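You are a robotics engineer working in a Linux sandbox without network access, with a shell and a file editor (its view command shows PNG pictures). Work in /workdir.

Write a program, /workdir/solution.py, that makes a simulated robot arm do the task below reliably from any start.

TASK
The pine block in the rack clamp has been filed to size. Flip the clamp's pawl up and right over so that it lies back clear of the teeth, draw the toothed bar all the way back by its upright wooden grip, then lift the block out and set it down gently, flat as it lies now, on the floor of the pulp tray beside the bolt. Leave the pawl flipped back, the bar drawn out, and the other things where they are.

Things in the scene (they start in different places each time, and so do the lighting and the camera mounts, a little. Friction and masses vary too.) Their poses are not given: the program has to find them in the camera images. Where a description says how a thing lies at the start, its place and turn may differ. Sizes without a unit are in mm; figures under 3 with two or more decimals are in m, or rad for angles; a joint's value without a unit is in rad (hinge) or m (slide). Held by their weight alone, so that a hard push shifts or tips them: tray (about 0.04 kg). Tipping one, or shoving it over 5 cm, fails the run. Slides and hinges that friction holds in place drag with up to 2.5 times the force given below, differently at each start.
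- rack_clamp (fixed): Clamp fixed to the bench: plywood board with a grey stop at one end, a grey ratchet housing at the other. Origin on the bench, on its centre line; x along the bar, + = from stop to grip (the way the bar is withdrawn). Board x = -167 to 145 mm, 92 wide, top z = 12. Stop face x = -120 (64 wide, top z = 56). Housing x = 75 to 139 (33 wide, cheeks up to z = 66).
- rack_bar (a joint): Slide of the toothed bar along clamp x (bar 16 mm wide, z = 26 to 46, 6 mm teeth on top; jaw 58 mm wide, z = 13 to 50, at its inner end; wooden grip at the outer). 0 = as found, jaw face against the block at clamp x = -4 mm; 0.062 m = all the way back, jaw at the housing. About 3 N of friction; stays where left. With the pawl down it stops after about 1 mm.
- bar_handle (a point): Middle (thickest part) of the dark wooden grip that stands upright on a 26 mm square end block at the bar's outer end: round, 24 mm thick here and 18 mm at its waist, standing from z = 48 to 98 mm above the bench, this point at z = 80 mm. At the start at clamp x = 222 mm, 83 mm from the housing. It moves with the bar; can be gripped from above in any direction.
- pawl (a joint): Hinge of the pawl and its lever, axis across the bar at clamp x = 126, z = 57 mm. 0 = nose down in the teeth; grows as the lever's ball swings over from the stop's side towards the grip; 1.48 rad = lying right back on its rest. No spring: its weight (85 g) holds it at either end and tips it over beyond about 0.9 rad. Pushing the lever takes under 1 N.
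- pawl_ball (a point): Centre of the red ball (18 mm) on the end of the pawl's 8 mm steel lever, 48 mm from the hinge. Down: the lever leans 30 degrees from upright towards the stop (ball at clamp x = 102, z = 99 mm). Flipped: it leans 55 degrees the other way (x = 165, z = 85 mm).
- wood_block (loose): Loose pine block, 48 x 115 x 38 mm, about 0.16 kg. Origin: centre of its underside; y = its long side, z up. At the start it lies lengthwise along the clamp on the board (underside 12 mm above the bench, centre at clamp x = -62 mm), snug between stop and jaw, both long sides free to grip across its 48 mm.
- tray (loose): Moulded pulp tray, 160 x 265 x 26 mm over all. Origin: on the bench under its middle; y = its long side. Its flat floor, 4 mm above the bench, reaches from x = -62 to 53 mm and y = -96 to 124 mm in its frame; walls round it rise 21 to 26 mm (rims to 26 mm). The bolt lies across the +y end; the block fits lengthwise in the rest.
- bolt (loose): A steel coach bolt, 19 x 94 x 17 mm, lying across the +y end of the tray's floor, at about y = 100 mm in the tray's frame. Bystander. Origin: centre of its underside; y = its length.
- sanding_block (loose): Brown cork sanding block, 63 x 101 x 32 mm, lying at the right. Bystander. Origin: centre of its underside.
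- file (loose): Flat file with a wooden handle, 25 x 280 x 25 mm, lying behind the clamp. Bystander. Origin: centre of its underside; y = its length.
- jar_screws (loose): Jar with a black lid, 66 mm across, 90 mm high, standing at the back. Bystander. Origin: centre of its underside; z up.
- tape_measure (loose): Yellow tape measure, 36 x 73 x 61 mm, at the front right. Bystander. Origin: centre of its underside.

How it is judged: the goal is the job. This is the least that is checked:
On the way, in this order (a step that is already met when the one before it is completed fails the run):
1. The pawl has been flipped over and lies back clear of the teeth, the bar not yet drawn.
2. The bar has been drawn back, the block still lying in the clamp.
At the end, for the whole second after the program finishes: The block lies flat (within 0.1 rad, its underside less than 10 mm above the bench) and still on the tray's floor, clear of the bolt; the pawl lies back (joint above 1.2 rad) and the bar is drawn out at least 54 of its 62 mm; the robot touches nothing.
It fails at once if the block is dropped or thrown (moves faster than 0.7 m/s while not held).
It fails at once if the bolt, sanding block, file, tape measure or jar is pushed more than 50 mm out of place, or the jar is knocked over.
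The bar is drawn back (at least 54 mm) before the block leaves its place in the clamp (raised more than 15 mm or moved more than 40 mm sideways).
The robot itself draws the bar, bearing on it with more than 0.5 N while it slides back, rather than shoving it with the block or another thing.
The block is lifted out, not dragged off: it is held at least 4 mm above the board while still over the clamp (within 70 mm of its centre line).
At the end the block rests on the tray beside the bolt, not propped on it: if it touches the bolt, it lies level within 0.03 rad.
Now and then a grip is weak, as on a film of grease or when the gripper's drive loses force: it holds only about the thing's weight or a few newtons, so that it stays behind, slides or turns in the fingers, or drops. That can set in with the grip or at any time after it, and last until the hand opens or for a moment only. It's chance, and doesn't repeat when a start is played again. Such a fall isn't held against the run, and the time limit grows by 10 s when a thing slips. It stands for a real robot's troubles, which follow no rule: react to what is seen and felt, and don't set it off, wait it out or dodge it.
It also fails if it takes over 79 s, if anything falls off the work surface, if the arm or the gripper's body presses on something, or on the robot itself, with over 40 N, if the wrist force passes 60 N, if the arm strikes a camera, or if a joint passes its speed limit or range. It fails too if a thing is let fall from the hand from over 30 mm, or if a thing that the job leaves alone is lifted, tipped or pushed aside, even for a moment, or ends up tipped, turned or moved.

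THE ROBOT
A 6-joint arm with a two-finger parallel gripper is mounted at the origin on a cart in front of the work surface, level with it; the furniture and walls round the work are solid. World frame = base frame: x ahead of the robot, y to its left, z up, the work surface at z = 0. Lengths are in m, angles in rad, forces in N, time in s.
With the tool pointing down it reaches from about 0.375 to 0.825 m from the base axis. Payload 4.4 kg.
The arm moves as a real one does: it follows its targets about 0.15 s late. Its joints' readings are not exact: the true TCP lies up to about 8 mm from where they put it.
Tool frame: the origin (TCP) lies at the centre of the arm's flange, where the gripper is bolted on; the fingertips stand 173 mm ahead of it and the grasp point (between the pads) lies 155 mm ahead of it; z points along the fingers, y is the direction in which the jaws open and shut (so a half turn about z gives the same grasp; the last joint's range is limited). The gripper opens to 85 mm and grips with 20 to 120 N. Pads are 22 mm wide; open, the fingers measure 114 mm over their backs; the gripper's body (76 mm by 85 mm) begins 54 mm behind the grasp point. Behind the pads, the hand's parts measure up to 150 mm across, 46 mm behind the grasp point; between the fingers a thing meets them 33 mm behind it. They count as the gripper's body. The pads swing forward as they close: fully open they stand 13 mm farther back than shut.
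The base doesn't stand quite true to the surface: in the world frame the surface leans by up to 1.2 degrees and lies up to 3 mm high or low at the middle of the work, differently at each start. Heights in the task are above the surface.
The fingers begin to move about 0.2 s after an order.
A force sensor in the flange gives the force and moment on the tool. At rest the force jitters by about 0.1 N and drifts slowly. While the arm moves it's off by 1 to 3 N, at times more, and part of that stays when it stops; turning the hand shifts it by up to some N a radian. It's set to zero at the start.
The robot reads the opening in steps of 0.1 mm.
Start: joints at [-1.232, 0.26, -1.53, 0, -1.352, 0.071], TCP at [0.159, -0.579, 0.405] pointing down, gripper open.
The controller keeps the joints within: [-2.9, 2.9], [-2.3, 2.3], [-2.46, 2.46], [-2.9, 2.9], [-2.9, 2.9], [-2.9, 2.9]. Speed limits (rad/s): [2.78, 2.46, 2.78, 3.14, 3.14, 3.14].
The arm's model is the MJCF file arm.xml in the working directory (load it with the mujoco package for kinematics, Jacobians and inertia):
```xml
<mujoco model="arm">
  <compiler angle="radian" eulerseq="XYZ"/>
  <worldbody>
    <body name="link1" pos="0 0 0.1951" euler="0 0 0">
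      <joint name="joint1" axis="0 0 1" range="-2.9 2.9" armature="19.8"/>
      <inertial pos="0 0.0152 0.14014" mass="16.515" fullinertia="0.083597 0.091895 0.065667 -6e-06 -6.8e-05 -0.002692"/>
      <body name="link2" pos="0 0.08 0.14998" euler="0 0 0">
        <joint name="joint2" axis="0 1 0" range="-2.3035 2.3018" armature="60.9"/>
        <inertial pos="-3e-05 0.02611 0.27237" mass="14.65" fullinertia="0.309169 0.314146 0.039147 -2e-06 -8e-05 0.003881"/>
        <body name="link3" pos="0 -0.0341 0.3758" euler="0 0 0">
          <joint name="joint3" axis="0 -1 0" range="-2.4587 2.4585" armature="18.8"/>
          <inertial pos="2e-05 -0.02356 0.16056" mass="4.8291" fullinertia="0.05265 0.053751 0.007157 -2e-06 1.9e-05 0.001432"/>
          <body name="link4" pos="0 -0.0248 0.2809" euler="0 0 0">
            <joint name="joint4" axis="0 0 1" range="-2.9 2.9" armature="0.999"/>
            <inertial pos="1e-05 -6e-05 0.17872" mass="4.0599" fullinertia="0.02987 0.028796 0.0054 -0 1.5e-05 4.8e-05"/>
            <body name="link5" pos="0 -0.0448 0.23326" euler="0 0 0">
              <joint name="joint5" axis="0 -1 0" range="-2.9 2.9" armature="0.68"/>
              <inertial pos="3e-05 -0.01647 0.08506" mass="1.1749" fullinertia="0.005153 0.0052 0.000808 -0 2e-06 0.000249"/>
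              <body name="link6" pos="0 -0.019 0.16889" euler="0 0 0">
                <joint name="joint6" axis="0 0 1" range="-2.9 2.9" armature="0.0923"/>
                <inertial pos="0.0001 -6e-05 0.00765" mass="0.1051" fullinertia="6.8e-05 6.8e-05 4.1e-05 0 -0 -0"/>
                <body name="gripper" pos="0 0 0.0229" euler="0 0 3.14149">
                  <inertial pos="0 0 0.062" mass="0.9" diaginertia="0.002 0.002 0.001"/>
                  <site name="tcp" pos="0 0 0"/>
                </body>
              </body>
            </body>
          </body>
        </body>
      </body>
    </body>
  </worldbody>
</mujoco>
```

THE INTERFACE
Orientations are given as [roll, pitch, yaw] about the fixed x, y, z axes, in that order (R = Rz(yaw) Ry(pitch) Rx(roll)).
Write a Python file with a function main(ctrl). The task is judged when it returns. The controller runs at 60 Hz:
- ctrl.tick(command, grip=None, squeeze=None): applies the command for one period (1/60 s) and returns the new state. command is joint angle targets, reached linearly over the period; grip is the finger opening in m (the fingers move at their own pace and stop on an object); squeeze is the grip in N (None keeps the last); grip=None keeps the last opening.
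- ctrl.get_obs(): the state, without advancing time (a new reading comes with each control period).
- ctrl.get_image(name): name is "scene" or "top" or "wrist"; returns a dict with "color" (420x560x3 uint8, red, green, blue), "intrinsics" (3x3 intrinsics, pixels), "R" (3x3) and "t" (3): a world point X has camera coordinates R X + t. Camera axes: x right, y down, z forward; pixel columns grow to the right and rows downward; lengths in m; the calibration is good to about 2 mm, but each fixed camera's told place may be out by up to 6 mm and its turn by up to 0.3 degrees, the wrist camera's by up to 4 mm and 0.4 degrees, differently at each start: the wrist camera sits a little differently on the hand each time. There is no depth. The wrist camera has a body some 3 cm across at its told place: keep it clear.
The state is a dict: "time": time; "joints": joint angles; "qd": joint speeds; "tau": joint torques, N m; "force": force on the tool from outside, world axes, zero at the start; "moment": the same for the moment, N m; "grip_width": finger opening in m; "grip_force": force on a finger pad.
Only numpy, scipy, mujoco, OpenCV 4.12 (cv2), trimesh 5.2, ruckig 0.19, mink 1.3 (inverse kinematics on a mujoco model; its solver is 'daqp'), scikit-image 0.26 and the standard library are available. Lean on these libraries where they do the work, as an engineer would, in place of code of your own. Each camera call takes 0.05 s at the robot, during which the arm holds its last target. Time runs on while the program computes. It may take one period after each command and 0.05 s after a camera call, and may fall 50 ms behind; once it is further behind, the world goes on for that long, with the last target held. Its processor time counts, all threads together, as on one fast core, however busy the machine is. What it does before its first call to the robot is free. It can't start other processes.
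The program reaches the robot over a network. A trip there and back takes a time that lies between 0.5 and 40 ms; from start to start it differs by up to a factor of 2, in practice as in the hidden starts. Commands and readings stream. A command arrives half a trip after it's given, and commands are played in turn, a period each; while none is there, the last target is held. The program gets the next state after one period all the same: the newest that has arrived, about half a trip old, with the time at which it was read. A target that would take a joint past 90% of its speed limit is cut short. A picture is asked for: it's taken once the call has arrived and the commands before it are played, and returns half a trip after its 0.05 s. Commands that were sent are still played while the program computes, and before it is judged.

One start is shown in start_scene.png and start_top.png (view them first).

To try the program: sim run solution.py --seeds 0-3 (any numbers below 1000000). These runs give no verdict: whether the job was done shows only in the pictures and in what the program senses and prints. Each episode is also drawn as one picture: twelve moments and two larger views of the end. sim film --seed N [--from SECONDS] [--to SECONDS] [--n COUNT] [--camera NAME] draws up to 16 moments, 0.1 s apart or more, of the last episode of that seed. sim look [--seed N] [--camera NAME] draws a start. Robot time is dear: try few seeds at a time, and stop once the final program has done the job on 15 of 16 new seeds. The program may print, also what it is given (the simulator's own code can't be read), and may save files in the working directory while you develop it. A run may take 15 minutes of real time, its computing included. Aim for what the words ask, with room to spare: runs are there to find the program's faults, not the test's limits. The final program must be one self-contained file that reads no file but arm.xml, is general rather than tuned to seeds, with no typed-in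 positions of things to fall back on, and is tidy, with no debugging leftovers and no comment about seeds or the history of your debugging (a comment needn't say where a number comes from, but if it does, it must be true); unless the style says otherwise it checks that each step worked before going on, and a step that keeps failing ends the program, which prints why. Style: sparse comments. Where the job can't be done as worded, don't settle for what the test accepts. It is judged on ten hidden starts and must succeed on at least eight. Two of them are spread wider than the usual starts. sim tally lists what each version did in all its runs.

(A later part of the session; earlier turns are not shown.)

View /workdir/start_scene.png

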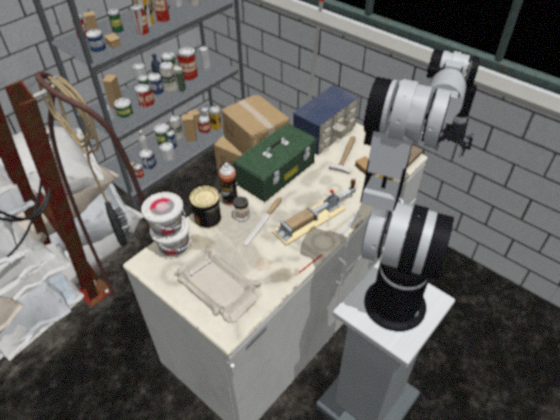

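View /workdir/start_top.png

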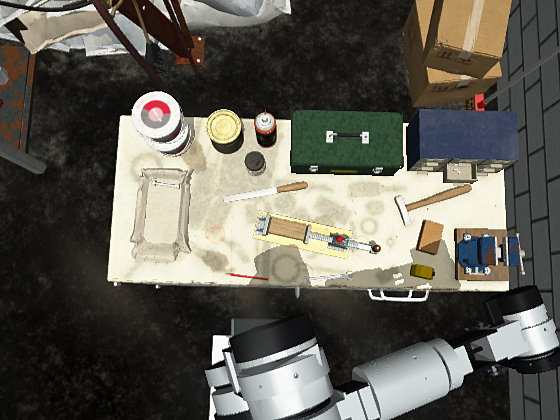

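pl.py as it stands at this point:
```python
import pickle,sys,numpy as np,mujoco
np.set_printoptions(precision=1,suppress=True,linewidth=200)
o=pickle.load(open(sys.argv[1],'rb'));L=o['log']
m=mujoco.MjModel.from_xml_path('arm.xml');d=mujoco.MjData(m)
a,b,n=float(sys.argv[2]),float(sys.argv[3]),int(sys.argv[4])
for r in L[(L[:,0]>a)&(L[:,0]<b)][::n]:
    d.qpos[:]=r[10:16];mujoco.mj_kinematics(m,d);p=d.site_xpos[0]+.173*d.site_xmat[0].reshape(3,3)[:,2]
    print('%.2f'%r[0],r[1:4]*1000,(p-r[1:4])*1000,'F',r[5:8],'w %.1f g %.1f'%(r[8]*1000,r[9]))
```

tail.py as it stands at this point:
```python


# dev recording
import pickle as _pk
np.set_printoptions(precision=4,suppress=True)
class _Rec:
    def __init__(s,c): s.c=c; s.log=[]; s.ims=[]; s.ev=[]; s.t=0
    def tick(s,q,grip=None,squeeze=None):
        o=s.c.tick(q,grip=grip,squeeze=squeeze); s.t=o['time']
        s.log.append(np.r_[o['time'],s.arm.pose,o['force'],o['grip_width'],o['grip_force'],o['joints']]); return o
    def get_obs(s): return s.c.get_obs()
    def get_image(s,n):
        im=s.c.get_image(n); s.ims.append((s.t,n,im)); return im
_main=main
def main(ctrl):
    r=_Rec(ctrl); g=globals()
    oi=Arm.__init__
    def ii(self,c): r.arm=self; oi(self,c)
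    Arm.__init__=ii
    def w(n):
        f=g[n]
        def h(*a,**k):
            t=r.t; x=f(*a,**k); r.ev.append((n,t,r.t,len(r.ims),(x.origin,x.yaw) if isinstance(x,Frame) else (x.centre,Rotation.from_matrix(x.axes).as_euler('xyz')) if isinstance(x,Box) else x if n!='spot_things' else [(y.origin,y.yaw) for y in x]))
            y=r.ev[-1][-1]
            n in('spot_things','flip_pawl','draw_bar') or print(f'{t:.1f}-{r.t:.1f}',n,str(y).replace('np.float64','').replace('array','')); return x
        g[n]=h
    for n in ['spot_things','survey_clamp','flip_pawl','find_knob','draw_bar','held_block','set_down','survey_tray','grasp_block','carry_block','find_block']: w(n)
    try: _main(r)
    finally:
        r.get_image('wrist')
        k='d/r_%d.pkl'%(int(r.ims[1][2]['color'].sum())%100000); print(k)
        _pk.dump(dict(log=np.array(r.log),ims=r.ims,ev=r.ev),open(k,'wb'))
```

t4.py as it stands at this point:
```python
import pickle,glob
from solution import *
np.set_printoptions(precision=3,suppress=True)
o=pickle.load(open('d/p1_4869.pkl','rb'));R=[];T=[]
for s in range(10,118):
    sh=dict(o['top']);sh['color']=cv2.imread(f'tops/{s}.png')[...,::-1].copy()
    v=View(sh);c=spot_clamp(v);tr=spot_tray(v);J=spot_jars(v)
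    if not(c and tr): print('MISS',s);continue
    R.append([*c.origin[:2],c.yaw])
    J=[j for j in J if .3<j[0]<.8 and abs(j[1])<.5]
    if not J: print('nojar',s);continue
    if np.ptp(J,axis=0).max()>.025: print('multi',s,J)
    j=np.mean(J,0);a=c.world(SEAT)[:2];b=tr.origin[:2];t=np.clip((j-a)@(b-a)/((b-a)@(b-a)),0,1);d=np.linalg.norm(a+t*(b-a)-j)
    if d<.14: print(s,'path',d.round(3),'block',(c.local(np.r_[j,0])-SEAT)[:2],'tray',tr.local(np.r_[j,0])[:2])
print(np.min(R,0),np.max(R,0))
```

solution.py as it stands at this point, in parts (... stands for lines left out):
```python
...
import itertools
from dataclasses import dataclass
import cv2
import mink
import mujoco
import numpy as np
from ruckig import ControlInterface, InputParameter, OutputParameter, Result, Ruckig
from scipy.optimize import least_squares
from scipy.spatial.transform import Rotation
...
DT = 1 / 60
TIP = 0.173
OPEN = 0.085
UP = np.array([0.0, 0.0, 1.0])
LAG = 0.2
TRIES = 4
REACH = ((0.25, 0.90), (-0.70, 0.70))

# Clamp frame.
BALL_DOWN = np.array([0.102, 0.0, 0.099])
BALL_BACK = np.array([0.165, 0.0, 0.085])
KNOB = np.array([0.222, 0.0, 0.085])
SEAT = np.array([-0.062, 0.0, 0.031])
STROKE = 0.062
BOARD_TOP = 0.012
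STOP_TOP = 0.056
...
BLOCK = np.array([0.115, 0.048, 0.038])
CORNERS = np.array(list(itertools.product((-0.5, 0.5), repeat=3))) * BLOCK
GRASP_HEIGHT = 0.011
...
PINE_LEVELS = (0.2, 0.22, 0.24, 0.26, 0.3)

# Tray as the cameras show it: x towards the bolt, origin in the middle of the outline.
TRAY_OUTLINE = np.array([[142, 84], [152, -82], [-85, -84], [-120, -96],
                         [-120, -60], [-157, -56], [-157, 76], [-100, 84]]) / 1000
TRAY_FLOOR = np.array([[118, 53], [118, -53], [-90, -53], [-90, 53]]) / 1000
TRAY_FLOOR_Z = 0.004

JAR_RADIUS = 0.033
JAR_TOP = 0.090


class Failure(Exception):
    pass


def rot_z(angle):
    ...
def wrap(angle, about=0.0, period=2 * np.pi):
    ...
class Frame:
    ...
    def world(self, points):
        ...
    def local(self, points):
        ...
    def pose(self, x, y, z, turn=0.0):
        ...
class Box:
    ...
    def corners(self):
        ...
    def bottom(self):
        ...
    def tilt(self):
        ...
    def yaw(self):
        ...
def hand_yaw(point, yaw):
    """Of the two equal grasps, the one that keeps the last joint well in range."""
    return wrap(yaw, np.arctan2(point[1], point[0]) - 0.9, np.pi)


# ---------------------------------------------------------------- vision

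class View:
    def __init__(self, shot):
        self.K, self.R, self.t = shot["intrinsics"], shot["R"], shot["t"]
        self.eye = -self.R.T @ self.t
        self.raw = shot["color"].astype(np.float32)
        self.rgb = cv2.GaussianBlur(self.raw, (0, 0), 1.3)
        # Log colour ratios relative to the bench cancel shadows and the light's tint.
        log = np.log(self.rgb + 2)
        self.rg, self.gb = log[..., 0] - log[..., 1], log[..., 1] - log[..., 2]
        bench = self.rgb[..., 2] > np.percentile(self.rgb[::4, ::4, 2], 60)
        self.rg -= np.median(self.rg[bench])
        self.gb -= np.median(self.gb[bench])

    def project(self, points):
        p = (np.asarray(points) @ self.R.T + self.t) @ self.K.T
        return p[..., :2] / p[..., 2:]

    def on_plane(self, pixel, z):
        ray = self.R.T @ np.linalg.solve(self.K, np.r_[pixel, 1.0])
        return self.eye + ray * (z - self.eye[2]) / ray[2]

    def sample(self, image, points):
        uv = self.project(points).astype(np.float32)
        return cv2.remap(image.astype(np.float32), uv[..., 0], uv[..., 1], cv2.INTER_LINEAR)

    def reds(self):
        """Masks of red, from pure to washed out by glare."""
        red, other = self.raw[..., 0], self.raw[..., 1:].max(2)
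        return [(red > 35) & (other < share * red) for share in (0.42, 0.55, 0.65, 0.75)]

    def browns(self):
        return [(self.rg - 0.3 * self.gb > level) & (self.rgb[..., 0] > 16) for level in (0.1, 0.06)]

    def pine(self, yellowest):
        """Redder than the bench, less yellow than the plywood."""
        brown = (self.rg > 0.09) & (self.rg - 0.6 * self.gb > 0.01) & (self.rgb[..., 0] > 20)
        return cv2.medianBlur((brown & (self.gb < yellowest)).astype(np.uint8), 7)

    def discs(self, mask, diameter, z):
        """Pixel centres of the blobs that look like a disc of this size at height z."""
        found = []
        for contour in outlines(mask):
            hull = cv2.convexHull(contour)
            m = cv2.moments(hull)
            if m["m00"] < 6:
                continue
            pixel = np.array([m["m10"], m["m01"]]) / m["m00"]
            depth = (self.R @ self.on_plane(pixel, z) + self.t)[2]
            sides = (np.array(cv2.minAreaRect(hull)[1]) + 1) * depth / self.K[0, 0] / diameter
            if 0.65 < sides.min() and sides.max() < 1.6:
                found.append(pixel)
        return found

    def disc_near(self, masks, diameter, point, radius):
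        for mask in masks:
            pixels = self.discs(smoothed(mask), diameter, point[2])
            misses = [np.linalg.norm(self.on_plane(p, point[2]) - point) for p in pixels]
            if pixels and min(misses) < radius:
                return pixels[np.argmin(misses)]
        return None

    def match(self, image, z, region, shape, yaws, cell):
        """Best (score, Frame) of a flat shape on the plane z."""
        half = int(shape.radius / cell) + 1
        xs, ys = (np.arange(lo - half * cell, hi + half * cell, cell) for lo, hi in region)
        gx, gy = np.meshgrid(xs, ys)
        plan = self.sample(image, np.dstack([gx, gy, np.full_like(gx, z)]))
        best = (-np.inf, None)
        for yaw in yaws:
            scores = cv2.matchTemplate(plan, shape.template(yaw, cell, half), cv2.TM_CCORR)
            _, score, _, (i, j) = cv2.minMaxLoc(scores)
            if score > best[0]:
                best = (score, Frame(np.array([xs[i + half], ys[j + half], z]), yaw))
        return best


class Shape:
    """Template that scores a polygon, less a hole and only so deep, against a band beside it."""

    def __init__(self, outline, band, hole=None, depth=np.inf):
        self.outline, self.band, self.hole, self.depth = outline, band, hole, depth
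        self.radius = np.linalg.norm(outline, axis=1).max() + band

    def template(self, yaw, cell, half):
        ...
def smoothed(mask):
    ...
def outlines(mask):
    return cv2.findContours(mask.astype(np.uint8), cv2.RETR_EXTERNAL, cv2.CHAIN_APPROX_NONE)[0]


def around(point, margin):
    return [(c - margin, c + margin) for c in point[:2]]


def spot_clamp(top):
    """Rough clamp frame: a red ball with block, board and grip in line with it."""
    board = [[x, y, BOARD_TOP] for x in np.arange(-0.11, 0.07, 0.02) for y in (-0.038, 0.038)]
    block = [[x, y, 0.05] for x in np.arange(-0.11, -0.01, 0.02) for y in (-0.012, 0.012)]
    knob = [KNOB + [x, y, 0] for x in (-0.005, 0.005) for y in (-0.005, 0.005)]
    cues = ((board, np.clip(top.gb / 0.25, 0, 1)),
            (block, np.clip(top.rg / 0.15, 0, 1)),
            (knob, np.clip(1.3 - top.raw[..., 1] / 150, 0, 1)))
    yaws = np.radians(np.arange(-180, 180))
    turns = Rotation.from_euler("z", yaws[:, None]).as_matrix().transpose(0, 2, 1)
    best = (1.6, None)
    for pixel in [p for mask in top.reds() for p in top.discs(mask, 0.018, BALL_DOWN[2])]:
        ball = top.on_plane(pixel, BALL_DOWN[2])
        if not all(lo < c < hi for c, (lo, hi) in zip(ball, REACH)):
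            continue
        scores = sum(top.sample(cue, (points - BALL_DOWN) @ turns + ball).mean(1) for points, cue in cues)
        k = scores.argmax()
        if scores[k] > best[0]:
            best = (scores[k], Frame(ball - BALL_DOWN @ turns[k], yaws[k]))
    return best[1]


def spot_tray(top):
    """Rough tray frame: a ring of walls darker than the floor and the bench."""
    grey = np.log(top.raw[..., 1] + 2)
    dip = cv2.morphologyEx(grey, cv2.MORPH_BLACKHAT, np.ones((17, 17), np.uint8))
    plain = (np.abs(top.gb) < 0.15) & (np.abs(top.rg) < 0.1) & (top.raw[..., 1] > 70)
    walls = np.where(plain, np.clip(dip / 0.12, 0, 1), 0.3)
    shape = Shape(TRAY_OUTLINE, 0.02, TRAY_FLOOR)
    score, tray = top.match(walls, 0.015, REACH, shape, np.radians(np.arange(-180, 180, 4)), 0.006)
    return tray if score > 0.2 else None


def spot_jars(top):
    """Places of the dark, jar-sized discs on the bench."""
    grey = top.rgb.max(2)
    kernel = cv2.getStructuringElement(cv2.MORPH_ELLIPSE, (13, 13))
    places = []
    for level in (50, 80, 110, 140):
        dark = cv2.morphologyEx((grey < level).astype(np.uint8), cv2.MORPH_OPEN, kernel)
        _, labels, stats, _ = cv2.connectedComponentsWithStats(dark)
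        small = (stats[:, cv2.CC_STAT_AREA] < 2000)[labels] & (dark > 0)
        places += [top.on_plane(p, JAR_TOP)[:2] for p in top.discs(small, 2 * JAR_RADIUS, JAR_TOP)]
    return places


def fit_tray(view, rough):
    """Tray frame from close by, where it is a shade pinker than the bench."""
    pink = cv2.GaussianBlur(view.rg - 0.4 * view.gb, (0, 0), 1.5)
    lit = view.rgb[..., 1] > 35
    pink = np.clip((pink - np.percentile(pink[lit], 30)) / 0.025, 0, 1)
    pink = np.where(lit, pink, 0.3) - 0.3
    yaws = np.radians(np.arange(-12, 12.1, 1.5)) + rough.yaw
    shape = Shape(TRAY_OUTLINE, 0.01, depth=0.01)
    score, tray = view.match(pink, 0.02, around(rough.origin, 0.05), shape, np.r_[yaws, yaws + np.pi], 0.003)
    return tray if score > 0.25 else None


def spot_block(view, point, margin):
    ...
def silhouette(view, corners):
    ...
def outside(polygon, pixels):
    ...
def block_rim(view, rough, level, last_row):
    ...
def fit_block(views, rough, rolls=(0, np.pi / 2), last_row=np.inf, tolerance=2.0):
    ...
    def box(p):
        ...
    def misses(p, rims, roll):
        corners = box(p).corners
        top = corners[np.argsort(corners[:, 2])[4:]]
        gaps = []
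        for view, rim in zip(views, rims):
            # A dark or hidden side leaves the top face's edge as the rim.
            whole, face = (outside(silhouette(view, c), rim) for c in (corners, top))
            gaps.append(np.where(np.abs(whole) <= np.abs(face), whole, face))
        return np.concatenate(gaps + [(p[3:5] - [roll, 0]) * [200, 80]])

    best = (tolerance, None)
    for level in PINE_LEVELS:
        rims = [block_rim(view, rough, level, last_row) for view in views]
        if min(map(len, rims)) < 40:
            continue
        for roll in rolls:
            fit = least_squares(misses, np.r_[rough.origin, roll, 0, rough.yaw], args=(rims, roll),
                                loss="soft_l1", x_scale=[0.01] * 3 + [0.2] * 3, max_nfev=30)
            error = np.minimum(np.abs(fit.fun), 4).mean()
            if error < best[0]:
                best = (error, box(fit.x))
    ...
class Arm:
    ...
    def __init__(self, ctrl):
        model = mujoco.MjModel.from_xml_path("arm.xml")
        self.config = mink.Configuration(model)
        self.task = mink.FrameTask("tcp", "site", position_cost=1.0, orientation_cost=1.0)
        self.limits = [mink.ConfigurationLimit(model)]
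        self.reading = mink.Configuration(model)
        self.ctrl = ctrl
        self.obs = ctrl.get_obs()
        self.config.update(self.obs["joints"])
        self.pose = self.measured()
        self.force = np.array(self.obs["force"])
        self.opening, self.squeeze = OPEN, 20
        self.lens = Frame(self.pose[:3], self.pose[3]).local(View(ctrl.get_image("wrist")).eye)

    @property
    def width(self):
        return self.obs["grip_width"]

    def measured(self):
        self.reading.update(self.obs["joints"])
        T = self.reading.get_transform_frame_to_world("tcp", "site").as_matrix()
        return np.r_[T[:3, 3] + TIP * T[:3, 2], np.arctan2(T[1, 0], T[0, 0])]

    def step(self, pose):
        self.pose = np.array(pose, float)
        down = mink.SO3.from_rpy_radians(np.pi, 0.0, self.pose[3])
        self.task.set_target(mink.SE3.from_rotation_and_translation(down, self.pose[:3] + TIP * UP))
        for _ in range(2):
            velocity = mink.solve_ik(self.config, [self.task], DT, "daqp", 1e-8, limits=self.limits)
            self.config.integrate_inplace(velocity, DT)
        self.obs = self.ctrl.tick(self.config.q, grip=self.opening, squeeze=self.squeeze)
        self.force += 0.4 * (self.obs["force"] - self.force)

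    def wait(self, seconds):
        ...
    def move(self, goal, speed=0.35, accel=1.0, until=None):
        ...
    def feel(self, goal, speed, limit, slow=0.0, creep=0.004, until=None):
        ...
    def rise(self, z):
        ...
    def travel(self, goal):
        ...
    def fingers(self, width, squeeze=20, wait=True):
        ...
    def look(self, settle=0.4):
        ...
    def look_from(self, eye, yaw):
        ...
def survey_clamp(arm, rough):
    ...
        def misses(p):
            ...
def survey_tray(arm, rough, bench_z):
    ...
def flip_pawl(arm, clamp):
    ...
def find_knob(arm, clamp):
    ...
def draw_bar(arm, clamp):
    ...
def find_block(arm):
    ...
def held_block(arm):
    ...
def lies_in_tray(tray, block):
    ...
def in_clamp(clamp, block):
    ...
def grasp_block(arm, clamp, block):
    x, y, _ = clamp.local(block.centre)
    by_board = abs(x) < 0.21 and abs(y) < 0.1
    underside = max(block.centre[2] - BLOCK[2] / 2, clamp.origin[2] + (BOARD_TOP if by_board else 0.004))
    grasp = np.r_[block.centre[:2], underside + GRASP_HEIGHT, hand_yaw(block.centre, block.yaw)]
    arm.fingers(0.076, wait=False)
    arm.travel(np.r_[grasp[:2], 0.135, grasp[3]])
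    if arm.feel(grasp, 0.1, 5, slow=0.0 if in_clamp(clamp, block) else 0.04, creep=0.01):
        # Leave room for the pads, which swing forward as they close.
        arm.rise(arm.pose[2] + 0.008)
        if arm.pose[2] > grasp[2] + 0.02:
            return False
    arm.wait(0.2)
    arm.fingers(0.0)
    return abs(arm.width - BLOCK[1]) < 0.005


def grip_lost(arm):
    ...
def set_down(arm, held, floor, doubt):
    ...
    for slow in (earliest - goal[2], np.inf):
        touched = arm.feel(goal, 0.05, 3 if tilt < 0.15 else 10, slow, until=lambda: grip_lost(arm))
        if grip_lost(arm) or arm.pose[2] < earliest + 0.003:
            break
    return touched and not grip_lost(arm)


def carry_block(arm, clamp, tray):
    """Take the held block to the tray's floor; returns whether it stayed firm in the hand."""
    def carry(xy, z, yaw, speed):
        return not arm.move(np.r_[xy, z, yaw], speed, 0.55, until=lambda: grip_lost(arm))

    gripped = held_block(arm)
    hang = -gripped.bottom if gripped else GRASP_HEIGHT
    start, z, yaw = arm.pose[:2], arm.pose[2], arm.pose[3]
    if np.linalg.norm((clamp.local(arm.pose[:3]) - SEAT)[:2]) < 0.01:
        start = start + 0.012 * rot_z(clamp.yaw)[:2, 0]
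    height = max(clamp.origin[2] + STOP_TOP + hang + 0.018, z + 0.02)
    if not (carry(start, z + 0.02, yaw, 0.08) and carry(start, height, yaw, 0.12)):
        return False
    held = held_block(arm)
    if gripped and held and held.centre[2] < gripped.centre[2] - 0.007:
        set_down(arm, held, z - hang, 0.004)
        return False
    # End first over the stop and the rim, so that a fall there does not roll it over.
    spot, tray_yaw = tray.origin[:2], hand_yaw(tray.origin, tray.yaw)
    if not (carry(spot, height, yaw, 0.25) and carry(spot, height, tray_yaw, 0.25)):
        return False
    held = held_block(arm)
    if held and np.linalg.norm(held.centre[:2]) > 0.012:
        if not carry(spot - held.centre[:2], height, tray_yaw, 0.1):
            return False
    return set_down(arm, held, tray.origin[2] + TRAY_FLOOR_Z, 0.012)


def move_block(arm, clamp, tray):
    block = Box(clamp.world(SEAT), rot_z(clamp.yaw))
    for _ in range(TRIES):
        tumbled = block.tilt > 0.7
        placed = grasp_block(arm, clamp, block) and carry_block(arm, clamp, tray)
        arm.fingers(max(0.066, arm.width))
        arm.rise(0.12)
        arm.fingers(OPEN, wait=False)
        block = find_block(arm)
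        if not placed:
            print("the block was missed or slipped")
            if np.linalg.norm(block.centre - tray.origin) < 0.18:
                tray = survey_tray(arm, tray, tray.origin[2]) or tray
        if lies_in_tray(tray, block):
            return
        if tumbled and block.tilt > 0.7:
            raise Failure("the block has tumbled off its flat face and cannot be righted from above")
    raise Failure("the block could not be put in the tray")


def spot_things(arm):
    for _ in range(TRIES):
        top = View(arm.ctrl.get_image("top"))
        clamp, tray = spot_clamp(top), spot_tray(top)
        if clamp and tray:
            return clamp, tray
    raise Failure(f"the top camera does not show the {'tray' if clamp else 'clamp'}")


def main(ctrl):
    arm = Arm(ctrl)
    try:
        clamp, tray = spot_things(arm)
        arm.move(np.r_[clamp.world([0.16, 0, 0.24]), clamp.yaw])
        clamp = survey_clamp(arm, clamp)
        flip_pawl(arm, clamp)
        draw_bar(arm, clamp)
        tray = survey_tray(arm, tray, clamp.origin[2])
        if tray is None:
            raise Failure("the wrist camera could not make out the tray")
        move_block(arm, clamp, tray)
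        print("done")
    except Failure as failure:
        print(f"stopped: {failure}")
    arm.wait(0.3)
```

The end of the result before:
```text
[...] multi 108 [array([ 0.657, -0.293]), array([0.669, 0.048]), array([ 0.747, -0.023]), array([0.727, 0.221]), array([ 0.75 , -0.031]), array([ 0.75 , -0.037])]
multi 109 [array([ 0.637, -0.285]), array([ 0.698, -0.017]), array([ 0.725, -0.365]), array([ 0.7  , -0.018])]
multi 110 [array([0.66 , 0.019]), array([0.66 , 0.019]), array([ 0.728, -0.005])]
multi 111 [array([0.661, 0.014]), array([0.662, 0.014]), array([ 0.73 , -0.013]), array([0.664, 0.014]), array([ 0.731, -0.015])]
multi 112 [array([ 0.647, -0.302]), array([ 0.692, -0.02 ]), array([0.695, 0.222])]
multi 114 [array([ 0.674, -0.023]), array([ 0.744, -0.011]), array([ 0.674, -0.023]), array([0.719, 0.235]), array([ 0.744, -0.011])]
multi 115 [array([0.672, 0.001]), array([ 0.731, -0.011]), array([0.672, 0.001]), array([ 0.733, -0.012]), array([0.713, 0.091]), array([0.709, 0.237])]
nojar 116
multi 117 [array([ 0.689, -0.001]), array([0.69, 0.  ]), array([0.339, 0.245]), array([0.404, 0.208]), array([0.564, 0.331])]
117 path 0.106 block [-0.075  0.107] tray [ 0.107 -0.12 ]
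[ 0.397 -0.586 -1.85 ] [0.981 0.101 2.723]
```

```bash
cd /workdir; python - <<'E'
s=open('solution.py').read()
def rep(a,b):
    global s
    assert a in s,a
    s=s.replace(a,b)
def cut(a,b,new):
    global s
    i=s.index(a);j=s.index(b,i);s=s[:i]+new+s[j:]
cut("def spot_jars","def fit_tray",'''def jar_in_way(top, start, end):
    """Whether something dark and wide enough to be the jar's lid is near the line between two places."""
    kernel = cv2.getStructuringElement(cv2.MORPH_ELLIPSE, (17, 17))
    dark = cv2.morphologyEx((top.rgb.max(2) < 140).astype(np.uint8), cv2.MORPH_OPEN, kernel)
    line = Frame(np.r_[start[:2], 0.0], np.arctan2(end[1] - start[1], end[0] - start[0]))
    x, y = np.meshgrid(np.arange(-0.06, line.local(end)[0] + 0.06, 0.005), np.linspace(-0.08, 0.08, 33))
    return top.sample(dark, line.world(np.dstack([x, y, np.full_like(x, JAR_TOP)]))).max() > 0.5


''')
rep("\nJAR_RADIUS = 0.033\n","\n")
rep('''    cues = ((board, np.clip(top.gb / 0.25, 0, 1)),
''','''    bench = [[x, y, 0.0] for x in np.arange(-0.11, 0.2, 0.03) for y in (-0.06, 0.06)]
    cues = ((board, np.clip(top.gb / 0.25, 0, 1)),
            (bench, (np.abs(top.gb) < 0.15) & (np.abs(top.rg) < 0.1) & (top.raw[..., 1] > 70)),
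''')
rep("best = (1.6, None)","best = (2.4, None)")
rep('''            (bench, (np.abs(top.gb) < 0.15) & (np.abs(top.rg) < 0.1) & (top.raw[..., 1] > 70)),''','''            (bench, top.pale()),''')
rep('''    plain = (np.abs(top.gb) < 0.15) & (np.abs(top.rg) < 0.1) & (top.raw[..., 1] > 70)
    walls = np.where(plain,''','''    walls = np.where(top.pale(),''')
rep('''    def reds(self):''','''    def pale(self):
        return (np.abs(self.gb) < 0.15) & (np.abs(self.rg) < 0.1) & (self.raw[..., 1] > 70)

    def reds(self):''')
rep("def carry_block(arm, clamp, tray):","def carry_block(arm, top, clamp, tray):")
rep("    height = max(clamp.origin[2] + STOP_TOP + hang + 0.018, z + 0.02)","    tallest = JAR_TOP if jar_in_way(top, start, tray.origin) else STOP_TOP\n    height = max(clamp.origin[2] + tallest + hang + 0.018, z + 0.02)")
rep("def move_block(arm, clamp, tray):","def move_block(arm, top, clamp, tray):")
rep("carry_block(arm, clamp, tray)\n","carry_block(arm, top, clamp, tray)\n")
rep("            return clamp, tray\n","            return top, clamp, tray\n")
rep("clamp, tray = spot_things(arm)","top, clamp, tray = spot_things(arm)")
rep("        move_block(arm, clamp, tray)","        move_block(arm, top, clamp, tray)")
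rep("arm.fingers(0.076, wait=False)","arm.fingers(0.072, wait=False)")
open('solution.py','w').write(s)
t=open('tail.py').read().replace("for y in x]","for y in x[1:]]");open('tail.py','w').write(t)
E
cat > t4.py <<'E'
import pickle,glob,inspect
from solution import *
import solution as S
exec(inspect.getsource(spot_clamp).replace("spot_clamp","sc2").replace("best = (2.4, None)","best=(0,None);L=[]").replace("        if scores[k] >","        L.append((scores[k],ball))\n        if scores[k] >").replace("return best[1]","return best,L"))
np.set_printoptions(precision=3,suppress=True)
o=pickle.load(open('d/p1_4869.pkl','rb'));R=[];H=[];T=[]
for s in range(10,118):
    sh=dict(o['top']);sh['color']=cv2.imread(f'tops/{s}.png')[...,::-1].copy()
    v=View(sh);(sc,c),L=sc2(v);tr=spot_tray(v)
    other=max([a for a,b in L if np.linalg.norm(b-c.world(BALL_DOWN))>.02]+[0])
    R.append([*c.origin[:2],c.yaw,sc,other])
    if jar_in_way(v,c.world(SEAT),tr.origin): H.append(s)
    if s in H or s in(48,52,66,70,79,39,59,93): I=sh['color'][150:295,100:410,::-1].copy();cv2.putText(I,f'{s} {s in H}',(120,140),0,.5,(0,0,255),2);T.append(I)
print(np.min(R,0),np.max(R,0),H)
while len(T)%6:T.append(T[0]*0)
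cv2.imwrite('m2.png',np.vstack([np.hstack(T[i:i+6]) for i in range(0,len(T),6)]))
E
python t4.py
```

View /workdir/m2.png

```text
[ 0.397 -0.176 -1.85   3.383  0.   ] [ 0.568  0.101 -1.344  3.985  3.071] [14, 20, 28, 45, 48, 52, 56, 59, 66, 69, 77, 79, 93, 94, 111, 117]
```

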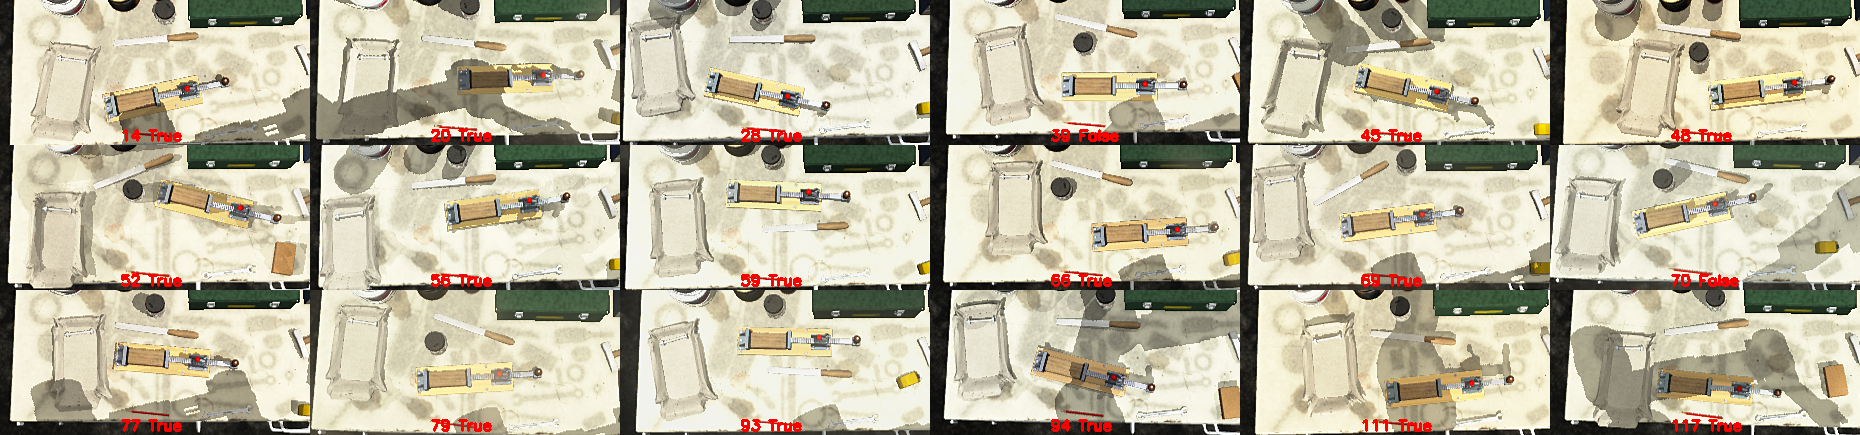

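```bash
cd /workdir; cat solution.py tail.py > dev.py; sed -i 's/isinstance(x,Box) else/isinstance(x,Box) else/' dev.py; sim run dev.py --seeds 52,59,79 | grep -v held_block
```

```text
seed 52: ran (50.29 s, 0.1 s of it while the program computed)
  peaks (forces smoothed over 0.04 s; joint_speed as a share of its limit): {'wrist_N': 21.4, 'joint_speed': 0.5}
  printed:
    1.9-4.4 survey_clamp (([ 0.5648, -0.1339,  0.0002]), (-1.814861574479967))
    22.2-24.6 find_knob 0.2845712671983708
    24.6-27.5 survey_tray (([0.452 , 0.351 , 0.0002]), (-0.008726646259971646))
    27.5-32.1 grasp_block True
    38.6-44.5 set_down True
    32.1-44.5 carry_block True
    45.8-48.5 find_block (([0.4495, 0.3507, 0.0213]), ([ 0.0001,  0.0287, -0.0078]))
    done
    d/r_17394.pkl
seed 59: ran (53.08 s, 0.15 s of it while the program computed)
  peaks (forces smoothed over 0.04 s; joint_speed as a share of its limit): {'wrist_N': 20.25, 'joint_speed': 0.5}
  printed:
    2.4-4.9 survey_clamp (([0.61  , 0.0177, 0.0054]), (-1.6278837765334417))
    21.7-24.1 find_knob 0.2850130037937421
    24.1-26.6 survey_tray (([0.515 , 0.342 , 0.0054]), (0.09599310885968812))
    26.6-31.0 grasp_block True
    36.8-47.2 set_down True
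    31.0-47.2 carry_block True
    48.5-51.2 find_block (([0.5129, 0.3428, 0.0162]), ([0.0001, 0.0295, 0.0903]))
    done
    d/r_67227.pkl
seed 79: ran (50.36 s, 0.16 s of it while the program computed)
  peaks (forces smoothed over 0.04 s; joint_speed as a share of its limit): {'wrist_N': 22.43, 'joint_speed': 0.51}
  printed:
    2.2-4.7 survey_clamp (([0.485 , 0.0179, 0.0017]), (-1.488098319489746))
    22.7-25.1 find_knob 0.2850944208213044
    25.1-27.6 survey_tray (([0.563 , 0.372 , 0.0017]), (6.265732014659642))
    27.6-31.9 grasp_block True
    37.5-44.5 set_down True
    31.9-44.5 carry_block True
    45.8-48.5 find_block (([0.5612, 0.3721, 0.0158]), ([-0.0002,  0.0375, -0.0186]))
    done
    d/r_37525.pkl
seed 52 drawn, picture: /workdir/pics/film_20_52.png
seed 59 drawn, picture: /workdir/pics/film_20_59.png
seed 79 drawn, picture: /workdir/pics/film_20_79.png
3 run
```

```bash
cd /workdir; python pl.py d/r_67227.pkl 29 36 12; python pl.py d/r_67227.pkl 46.8 47.6 4; python - <<'E'
import pickle,numpy as np,cv2
o=pickle.load(open('d/r_67227.pkl','rb'))
for e in o['ev']:
    if e[0]=='held_block':print(e[4])
a=cv2.imread('pics/film_20_59.png')[675:,600:];b=cv2.resize(cv2.imread('tops/59.png'),(600,450))
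ev={e[0]:e for e in o['ev']};k=ev['survey_tray'][3]
cv2.imwrite('m.png',np.hstack([a[:420],b[:420],o['ims'][k][2]['color'][...,::-1]]))
E
sim film --seed 59 --from 29.5 --to 34 --n 8 --camera top
```

View /workdir/m.png

```text
29.01 [613.6  79.6 120.8] [ 2.1  0.6 12.3] F [ 0.6 -1.5  0.3] w 72.0 g 0.0
29.21 [613.6  79.6 100.8] [ 7.2  1.5 24.8] F [ 1.4 -0.5  1.3] w 72.0 g 0.0
29.41 [613.6  79.6  80.8] [ 0.3  0.2 15.3] F [ 0.3 -1.3  0.2] w 72.0 g 0.0
29.61 [613.6  79.6  62.2] [-0.6 -0.  12. ] F [ 1.3 -1.6 -0. ] w 72.0 g 0.0
29.81 [613.6  79.6  47.5] [ 0.2  0.1 11. ] F [ 0.7 -1.   0.2] w 72.0 g 0.0
30.01 [613.6  79.6  36.8] [-0.   0.1  7.8] F [ 1.2 -1.5  0.3] w 72.0 g 0.0
30.21 [613.6  79.6  30.2] [-0.2  0.1  4.4] F [ 1.4 -1.1  0.6] w 72.0 g 0.0
30.41 [613.6  79.6  28.3] [-0.1  0.1  1.1] F [ 0.9 -1.   0.3] w 72.0 g 0.0
30.61 [613.6  79.6  28.3] [0.  0.1 0.1] F [ 1.1 -1.1  0.3] w 72.0 g 0.0
30.81 [613.6  79.6  28.3] [0.  0.1 0.1] F [ 1.3 -1.2  0.5] w 62.7 g 0.0
31.01 [613.6  79.6  28.3] [0.1 0.1 0.2] F [ 1.  -0.3 15. ] w 47.7 g 20.9
31.27 [613.4  77.4  32. ] [ 0.2  2.3 -3.6] F [ 1.4 -0.8 -0.3] w 47.6 g 22.7
31.47 [613.   69.7  44.9] [  0.2   5.7 -14.6] F [ 1.  -0.4 -2.3] w 47.6 g 22.7
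31.67 [612.9  67.6  48.3] [ 0.3  0.8 -3.3] F [ 1.3 -1.2 -1.1] w 47.6 g 22.7
31.87 [612.9  67.6  55.2] [ 1.  -0.  -4.1] F [ 1.9 -1.6 -1.4] w 47.6 g 21.1
32.07 [612.9  67.6  77.7] [ -5.3  -1.2 -22.9] F [ 0.9 -1.8 -2.4] w 47.6 g 21.0
32.27 [612.9  67.6 101.7] [ -3.6  -0.9 -20.9] F [ 1.5 -2.1 -2. ] w 47.6 g 21.0
32.47 [612.9  67.6 124.2] [  1.2  -0.  -13.5] F [ 1.4 -0.4 -0.2] w 47.6 g 21.0
32.67 [612.9  67.6 130.8] [ 0.8 -0.1 -3.1] F [ 1.  -1.3 -1.1] w 47.6 g 21.0
32.93 [611.4  71.8 130.8] [ 1.7 -4.3  0.2] F [ 1.2 -1.1 -1.5] w 47.6 g 21.0
33.13 [603.2  94.6 130.8] [  9.3 -20.3   1. ] F [ 1.6 -1.7 -1.1] w 47.6 g 21.0
33.33 [588.2 136.8 130.8] [ 12.1 -32.4   1.2] F [ 1.5 -2.4 -0.9] w 47.6 g 21.0
33.53 [571.4 183.9 130.8] [ 11.4 -35.    2. ] F [ 0.8 -1.5 -1.7] w 47.6 g 21.0
33.73 [554.6 231.  130.8] [ 11.5 -34.8   2.6] F [ 1.1 -2.1 -1.4] w 47.6 g 21.0
33.93 [537.8 278.  130.8] [ 10.  -35.7   2.5] F [ 2.  -1.7 -0.9] w 47.6 g 21.0
34.13 [523.4 318.5 130.8] [  6.4 -30.8   2.6] F [ 0.9 -1.4 -0.8] w 47.6 g 21.0
34.33 [516.  339.1 130.8] [  3.1 -13.9   2.2] F [ 0.7 -0.8 -0.9] w 47.6 g 21.0
34.53 [515.  342.  130.8] [ 0.1 -1.7 -0.2] F [ 1.3 -0.7 -0.7] w 47.6 g 21.0
34.73 [515.  342.  130.8] [-0.3 -1.  -1. ] F [ 0.9 -1.3 -0.8] w 47.6 g 21.0
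34.93 [515.  342.  130.8] [-0.3 -1.1 -1. ] F [ 0.8 -1.1 -0.5] w 47.6 g 21.0
35.13 [515.  342.  130.8] [-0.3 -1.1 -1. ] F [ 1.  -1.3 -1. ] w 47.6 g 21.0
35.33 [515.  342.  130.8] [-0.3 -1.1 -1. ] F [-0.2  0.  -0.6] w 47.6 g 21.0
35.53 [515.  342.  130.8] [-0.4 -1.1 -1. ] F [-1.2 -0.2 -0.9] w 47.6 g 21.0
35.73 [515.  342.  130.8] [-0.3 -1.  -1. ] F [-1.9 -0.2 -0.9] w 47.6 g 21.0
35.93 [515.  342.  130.8] [-0.3 -1.1 -1. ] F [-3.3 -0.1 -0.7] w 47.6 g 21.0
46.81 [515.  342.    7.3] [ 0.  -0.3  0.5] F [-6.1 -1.6  2.5] w 47.7 g 21.0
46.88 [515.  342.    7.1] [ 0.  -0.3  0.5] F [-6.3 -1.5  2.4] w 47.7 g 21.0
46.94 [515.  342.    6.8] [ 0.1 -0.2  0.5] F [-6.4 -1.6  2.7] w 47.7 g 21.0
47.01 [515.  342.    6.5] [ 0.1 -0.2  0.5] F [-6.1 -1.9  2.5] w 47.7 g 21.0
47.08 [515.  342.    6.3] [ 0.1 -0.2  0.6] F [-6.4 -1.5  2.4] w 47.7 g 21.0
47.14 [515. 342.   6.] [ 0.1 -0.2  0.6] F [-6.2 -1.8  2.4] w 47.7 g 21.0
47.21 [515.  342.    5.7] [ 0.1 -0.2  0.7] F [-8.3 -1.6 13.6] w 47.7 g 22.3
47.27 [515.  342.    7.1] [ 0.1 -0.2 -0.8] F [-9.3 -1.2 20.6] w 47.7 g 23.1
47.34 [515.  342.    7.1] [ 0.1 -0.2 -0.8] F [-9.1 -1.1 20.7] w 47.7 g 23.1
47.41 [515.  342.    7.1] [ 0.1 -0.2 -0.8] F [-9.1 -1.  20.8] w 47.7 g 23.1
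47.48 [515.  342.    7.1] [ 0.1 -0.2 -0.9] F [-6.5 -1.1  1.1] w 52.4 g 0.0
47.54 [515.  342.    7.1] [ 0.1 -0.2 -0.9] F [-6.6 -1.   0.5] w 62.1 g 0.0
(array([0.00142922, 0.00167287, 0.00174839]), array([ 6.16186252e-04, -3.02454375e-03, -1.62634014e+00]))
(array([0.00140141, 0.00195479, 0.00235003]), array([ 0.00332802, -0.00366172, -1.62903108]))
(array([-0.00208593,  0.00188343,  0.00361477]), array([0.00167031, 0.00548268, 0.08139627]))
picture: /workdir/pics/part_1_59.png
```

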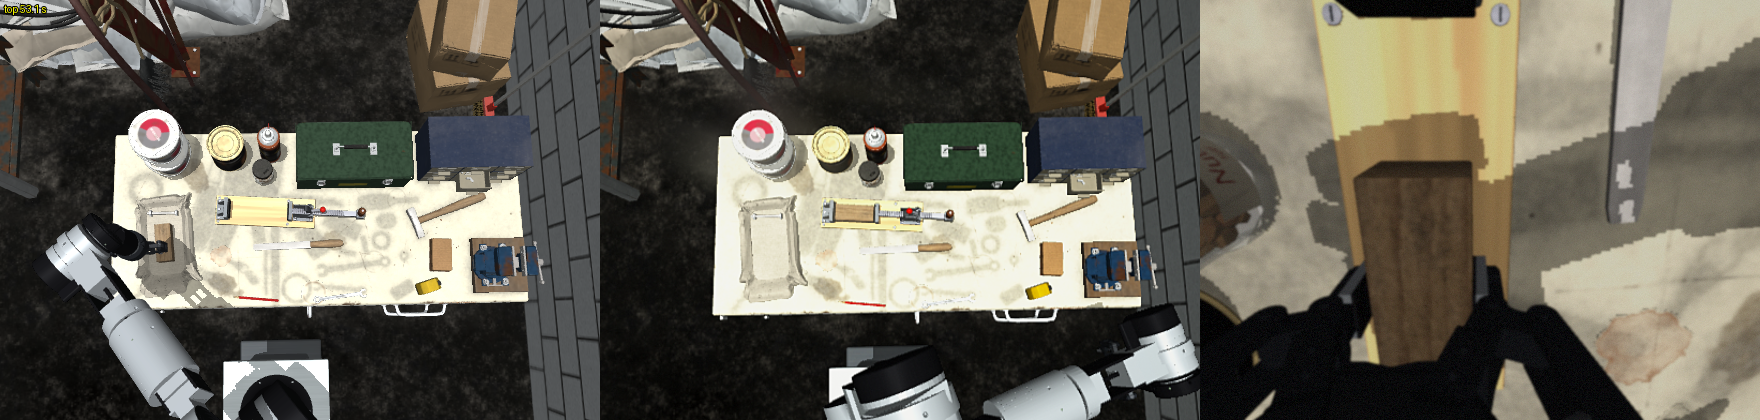

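```bash
cd /workdir; python pl.py d/r_67227.pkl 40 47.3 12; python pl.py d/r_37525.pkl 42.5 44.8 9; sim film --seed 59 --from 41 --to 48 --n 8 --camera wrist
```

```text
40.01 [515.  342.   34.5] [-0.2  0.2  0.5] F [-6.4 -0.8 -0.7] w 47.6 g 21.0
40.21 [515.  342.   33.7] [-0.2  0.1  0.4] F [-6.7 -0.8 -0.6] w 47.6 g 21.0
40.41 [515.  342.   32.9] [-0.1  0.2  0.7] F [-6.6 -0.7 -0.4] w 47.6 g 21.0
40.61 [515.  342.   32.1] [-0.1  0.2  0.6] F [-6.5 -0.6 -0.5] w 47.6 g 21.0
40.81 [515.  342.   31.3] [-0.2  0.2  0.5] F [-6.5 -0.7 -0.7] w 47.6 g 21.0
41.01 [515.  342.   30.5] [-0.1  0.2  0.6] F [-6.5 -0.2 -0.7] w 47.6 g 21.0
41.21 [515.  342.   29.7] [ 0.1 -0.1  0.7] F [-6.3 -0.9 -0.6] w 47.6 g 21.0
41.41 [515.  342.   28.9] [ 0.1 -0.1  0.6] F [-6.7 -0.8 -0.2] w 47.6 g 21.0
41.61 [515.  342.   28.1] [ 0.1 -0.1  0.6] F [-6.1 -0.9 -0.7] w 47.6 g 21.0
41.81 [515.  342.   27.3] [ 0.1 -0.1  0.7] F [-6.4 -0.6 -0.5] w 47.6 g 21.0
42.01 [515.  342.   26.5] [ 0.1 -0.1  0.6] F [-6.6 -0.6 -0.5] w 47.6 g 21.0
42.21 [515.  342.   25.7] [ 0.1 -0.1  0.6] F [-6.3 -0.8 -0. ] w 47.6 g 21.0
42.41 [515.  342.   24.9] [ 0.1 -0.1  0.6] F [-6.6 -0.5 -0.7] w 47.6 g 21.0
42.61 [515.  342.   24.1] [ 0.1 -0.1  0.6] F [-6.7 -0.8 -0.4] w 47.6 g 21.0
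42.81 [515.  342.   23.3] [ 0.1 -0.1  0.7] F [-6.3 -0.5 -0.3] w 47.6 g 21.0
43.01 [515.  342.   22.5] [ 0.1 -0.1  0.7] F [-6.6 -0.6 -0.4] w 47.6 g 21.0
43.21 [515.  342.   21.7] [ 0.1 -0.1  0.6] F [-6.4 -0.3 -0.2] w 47.6 g 21.0
43.41 [515.  342.   20.9] [ 0.1 -0.1  0.6] F [-6.6 -0.3 -0.2] w 47.6 g 21.0
43.61 [515.  342.   20.1] [-0.   0.1  0.6] F [-6.7 -0.8 -0.5] w 47.6 g 21.0
43.81 [515.  342.   19.3] [-0.2  0.2  0.6] F [-6.6 -0.8 -0.6] w 47.6 g 21.0
44.01 [515.  342.   18.5] [-0.2  0.2  0.6] F [-6.4 -0.7 -0.7] w 47.6 g 21.0
44.21 [515.  342.   17.7] [-0.2  0.2  0.6] F [-6.5 -0.6 -0.5] w 47.6 g 21.0
44.41 [515.  342.   16.9] [-0.2  0.2  0.6] F [-6.3 -0.5 -0.5] w 47.6 g 21.0
44.61 [515.  342.   16.1] [-0.2  0.2  0.6] F [-6.3 -0.9 -0.3] w 47.6 g 21.0
44.81 [515.  342.   15.3] [-0.1  0.3  0.6] F [-6.8 -0.3  2.4] w 47.6 g 21.0
45.01 [515.  342.   14.5] [0.2 0.  0.8] F [-6.7 -0.1  2.5] w 47.6 g 21.0
45.21 [515.  342.   13.7] [ 0.3 -0.1  0.7] F [-6.4 -0.1  2.7] w 47.7 g 21.0
45.41 [515.  342.   12.9] [ 0.3 -0.   0.8] F [-6.7 -0.9  2.2] w 47.7 g 21.0
45.61 [515.  342.   12.1] [ 0.2 -0.2  0.6] F [-5.8  0.2  2.5] w 47.7 g 21.0
45.81 [515.  342.   11.3] [-0.3 -0.5  0.3] F [-6.5 -0.3  2.5] w 47.7 g 21.0
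46.01 [515.  342.   10.5] [-0.3 -0.5  0.3] F [-6.3 -0.8  2.9] w 47.7 g 21.0
46.21 [515.  342.    9.7] [-0.2 -0.5  0.3] F [-6.5 -1.5  2.6] w 47.7 g 21.0
46.41 [515.  342.    8.9] [-0.1 -0.4  0.4] F [-6.5 -1.6  2.5] w 47.7 g 21.0
46.61 [515.  342.    8.1] [-0.  -0.3  0.4] F [-6.6 -1.6  2.2] w 47.7 g 21.0
46.81 [515.  342.    7.3] [ 0.  -0.3  0.5] F [-6.1 -1.6  2.5] w 47.7 g 21.0
47.01 [515.  342.    6.5] [ 0.1 -0.2  0.5] F [-6.1 -1.9  2.5] w 47.7 g 21.0
47.21 [515.  342.    5.7] [ 0.1 -0.2  0.7] F [-8.3 -1.6 13.6] w 47.7 g 22.3
42.52 [563.  372.   23.6] [ 0.3 -0.4  0.6] F [-3.7  2.1 -1. ] w 47.7 g 20.9
42.67 [563. 372.  23.] [ 0.3 -0.4  0.6] F [-3.8  2.3 -0.7] w 47.7 g 20.9
42.82 [563.  372.   22.4] [ 0.2 -0.4  0.6] F [-3.8  2.4 -1.1] w 47.7 g 20.9
42.97 [563.  372.   21.8] [ 0.3 -0.4  0.6] F [-3.6  2.4 -0.6] w 47.7 g 20.9
43.12 [563.  372.   21.2] [ 0.2 -0.4  0.6] F [-3.3  2.2 -1. ] w 47.7 g 20.9
43.27 [563.  372.   20.6] [ 0.3 -0.4  0.6] F [-3.8  2.3 -0.7] w 47.7 g 20.9
43.42 [563. 372.  20.] [ 0.2 -0.4  0.6] F [-4.   2.  -0.8] w 47.7 g 20.9
43.57 [563.  372.   19.4] [ 0.2 -0.4  0.6] F [-3.6  1.9 -0.9] w 47.7 g 20.9
43.72 [563.  372.   18.8] [ 0.2 -0.4  0.6] F [-3.6  2.4 -1.1] w 47.7 g 20.9
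43.87 [563.  372.   18.2] [ 0.3 -0.4  0.6] F [-3.6  2.5 -1.5] w 47.7 g 20.9
44.02 [563.  372.   17.6] [ 0.3 -0.4  0.6] F [-3.3  2.2 -1. ] w 47.7 g 20.9
44.17 [563. 372.  17.] [ 0.2 -0.4  0.6] F [-3.3  1.7 -1.2] w 47.7 g 20.9
44.32 [563.  372.   16.4] [ 0.2 -0.4  0.6] F [-3.5  2.3 -1.1] w 47.7 g 20.9
44.47 [563.  372.   15.8] [ 0.3 -0.3  0.6] F [-4.3  1.9  1.1] w 47.7 g 21.1
44.62 [563. 372.  17.] [ 0.3 -0.3 -0.7] F [-6.4  2.8 11.7] w 47.7 g 21.7
44.77 [563. 372.  17.] [ 0.2 -0.4 -0.8] F [-4.1  1.7 -0.2] w 50.1 g 0.0
picture: /workdir/pics/part_2_59.png
```

```bash
cd /workdir; python - <<'E'
s=open('solution.py').read()
def rep(a,b):
    global s
    assert a in s,a
    s=s.replace(a,b)
i=s.index("    def measured(self)");j=s.index("    def step(self")
s=s[:i]+s[j:]
rep("        self.reading = mink.Configuration(model)\n","")
rep("        self.pose = self.measured()\n",'''        T = self.config.get_transform_frame_to_world("tcp", "site").as_matrix()
        self.pose = np.r_[T[:3, 3] + TIP * T[:3, 2], np.arctan2(T[1, 0], T[0, 0])]
''')
rep('''        for level in (0.1, 0.06)]''' if False else "# Clamp frame.","# In the clamp's frame.")
rep('''    """Template that scores a polygon, less a hole and only so deep, against a band beside it."""''','''    """Template that scores a polygon (less its hole, to a depth from its edge) against a band beside it."""''')
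open('solution.py','w').write(s)
E
awk 'length>115' solution.py; sim run solution.py --seeds 1001-1008
```

```text
seed 1001: ran (47.28 s, 0.1 s of it while the program computed)
  peaks (forces smoothed over 0.04 s; joint_speed as a share of its limit): {'wrist_N': 23.75, 'joint_speed': 0.5}
  printed:
    done
seed 1002: ran (78.5 s, 1.69 s of it while the program computed)
  peaks (forces smoothed over 0.04 s; joint_speed as a share of its limit): {'wrist_N': 21.16, 'joint_speed': 0.5}
  printed:
    the block was missed or slipped
    the block was missed or slipped
    the block was missed or slipped
    done
seed 1003: ran (47.31 s, 0.1 s of it while the program computed)
  peaks (forces smoothed over 0.04 s; joint_speed as a share of its limit): {'wrist_N': 22.8, 'joint_speed': 0.51}
  printed:
    done
seed 1004: ran (46.35 s, 0.1 s of it while the program computed)
  peaks (forces smoothed over 0.04 s; joint_speed as a share of its limit): {'wrist_N': 22.69, 'joint_speed': 0.51}
  printed:
    done
seed 1005: ran (45.35 s, 0.26 s of it while the program computed)
  peaks (forces smoothed over 0.04 s; joint_speed as a share of its limit): {'wrist_N': 20.26, 'joint_speed': 0.51}
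  printed:
    done
seed 1006: ran (45.79 s, 0.14 s of it while the program computed)
  peaks (forces smoothed over 0.04 s; joint_speed as a share of its limit): {'wrist_N': 21.4, 'joint_speed': 0.5}
  printed:
    done
seed 1007: ran (47.79 s, 0.12 s of it while the program computed)
  peaks (forces smoothed over 0.04 s; joint_speed as a share of its limit): {'wrist_N': 23.18, 'joint_speed': 0.5}
  printed:
    done
seed 1008: ran (45.53 s, 0.11 s of it while the program computed)
  peaks (forces smoothed over 0.04 s; joint_speed as a share of its limit): {'wrist_N': 25.53, 'joint_speed': 0.51}
  printed:
    done
seed 1001 drawn, picture: /workdir/pics/film_28_1001.png
seed 1002 drawn, picture: /workdir/pics/film_28_1002.png
seed 1003 drawn, picture: /workdir/pics/film_28_1003.png
seed 1004 drawn, picture: /workdir/pics/film_28_1004.png
seed 1005 drawn, picture: /workdir/pics/film_28_1005.png
seed 1006 drawn, picture: /workdir/pics/film_28_1006.png
seed 1007 drawn, picture: /workdir/pics/film_28_1007.png
seed 1008 drawn, picture: /workdir/pics/film_28_1008.png
8 run
```

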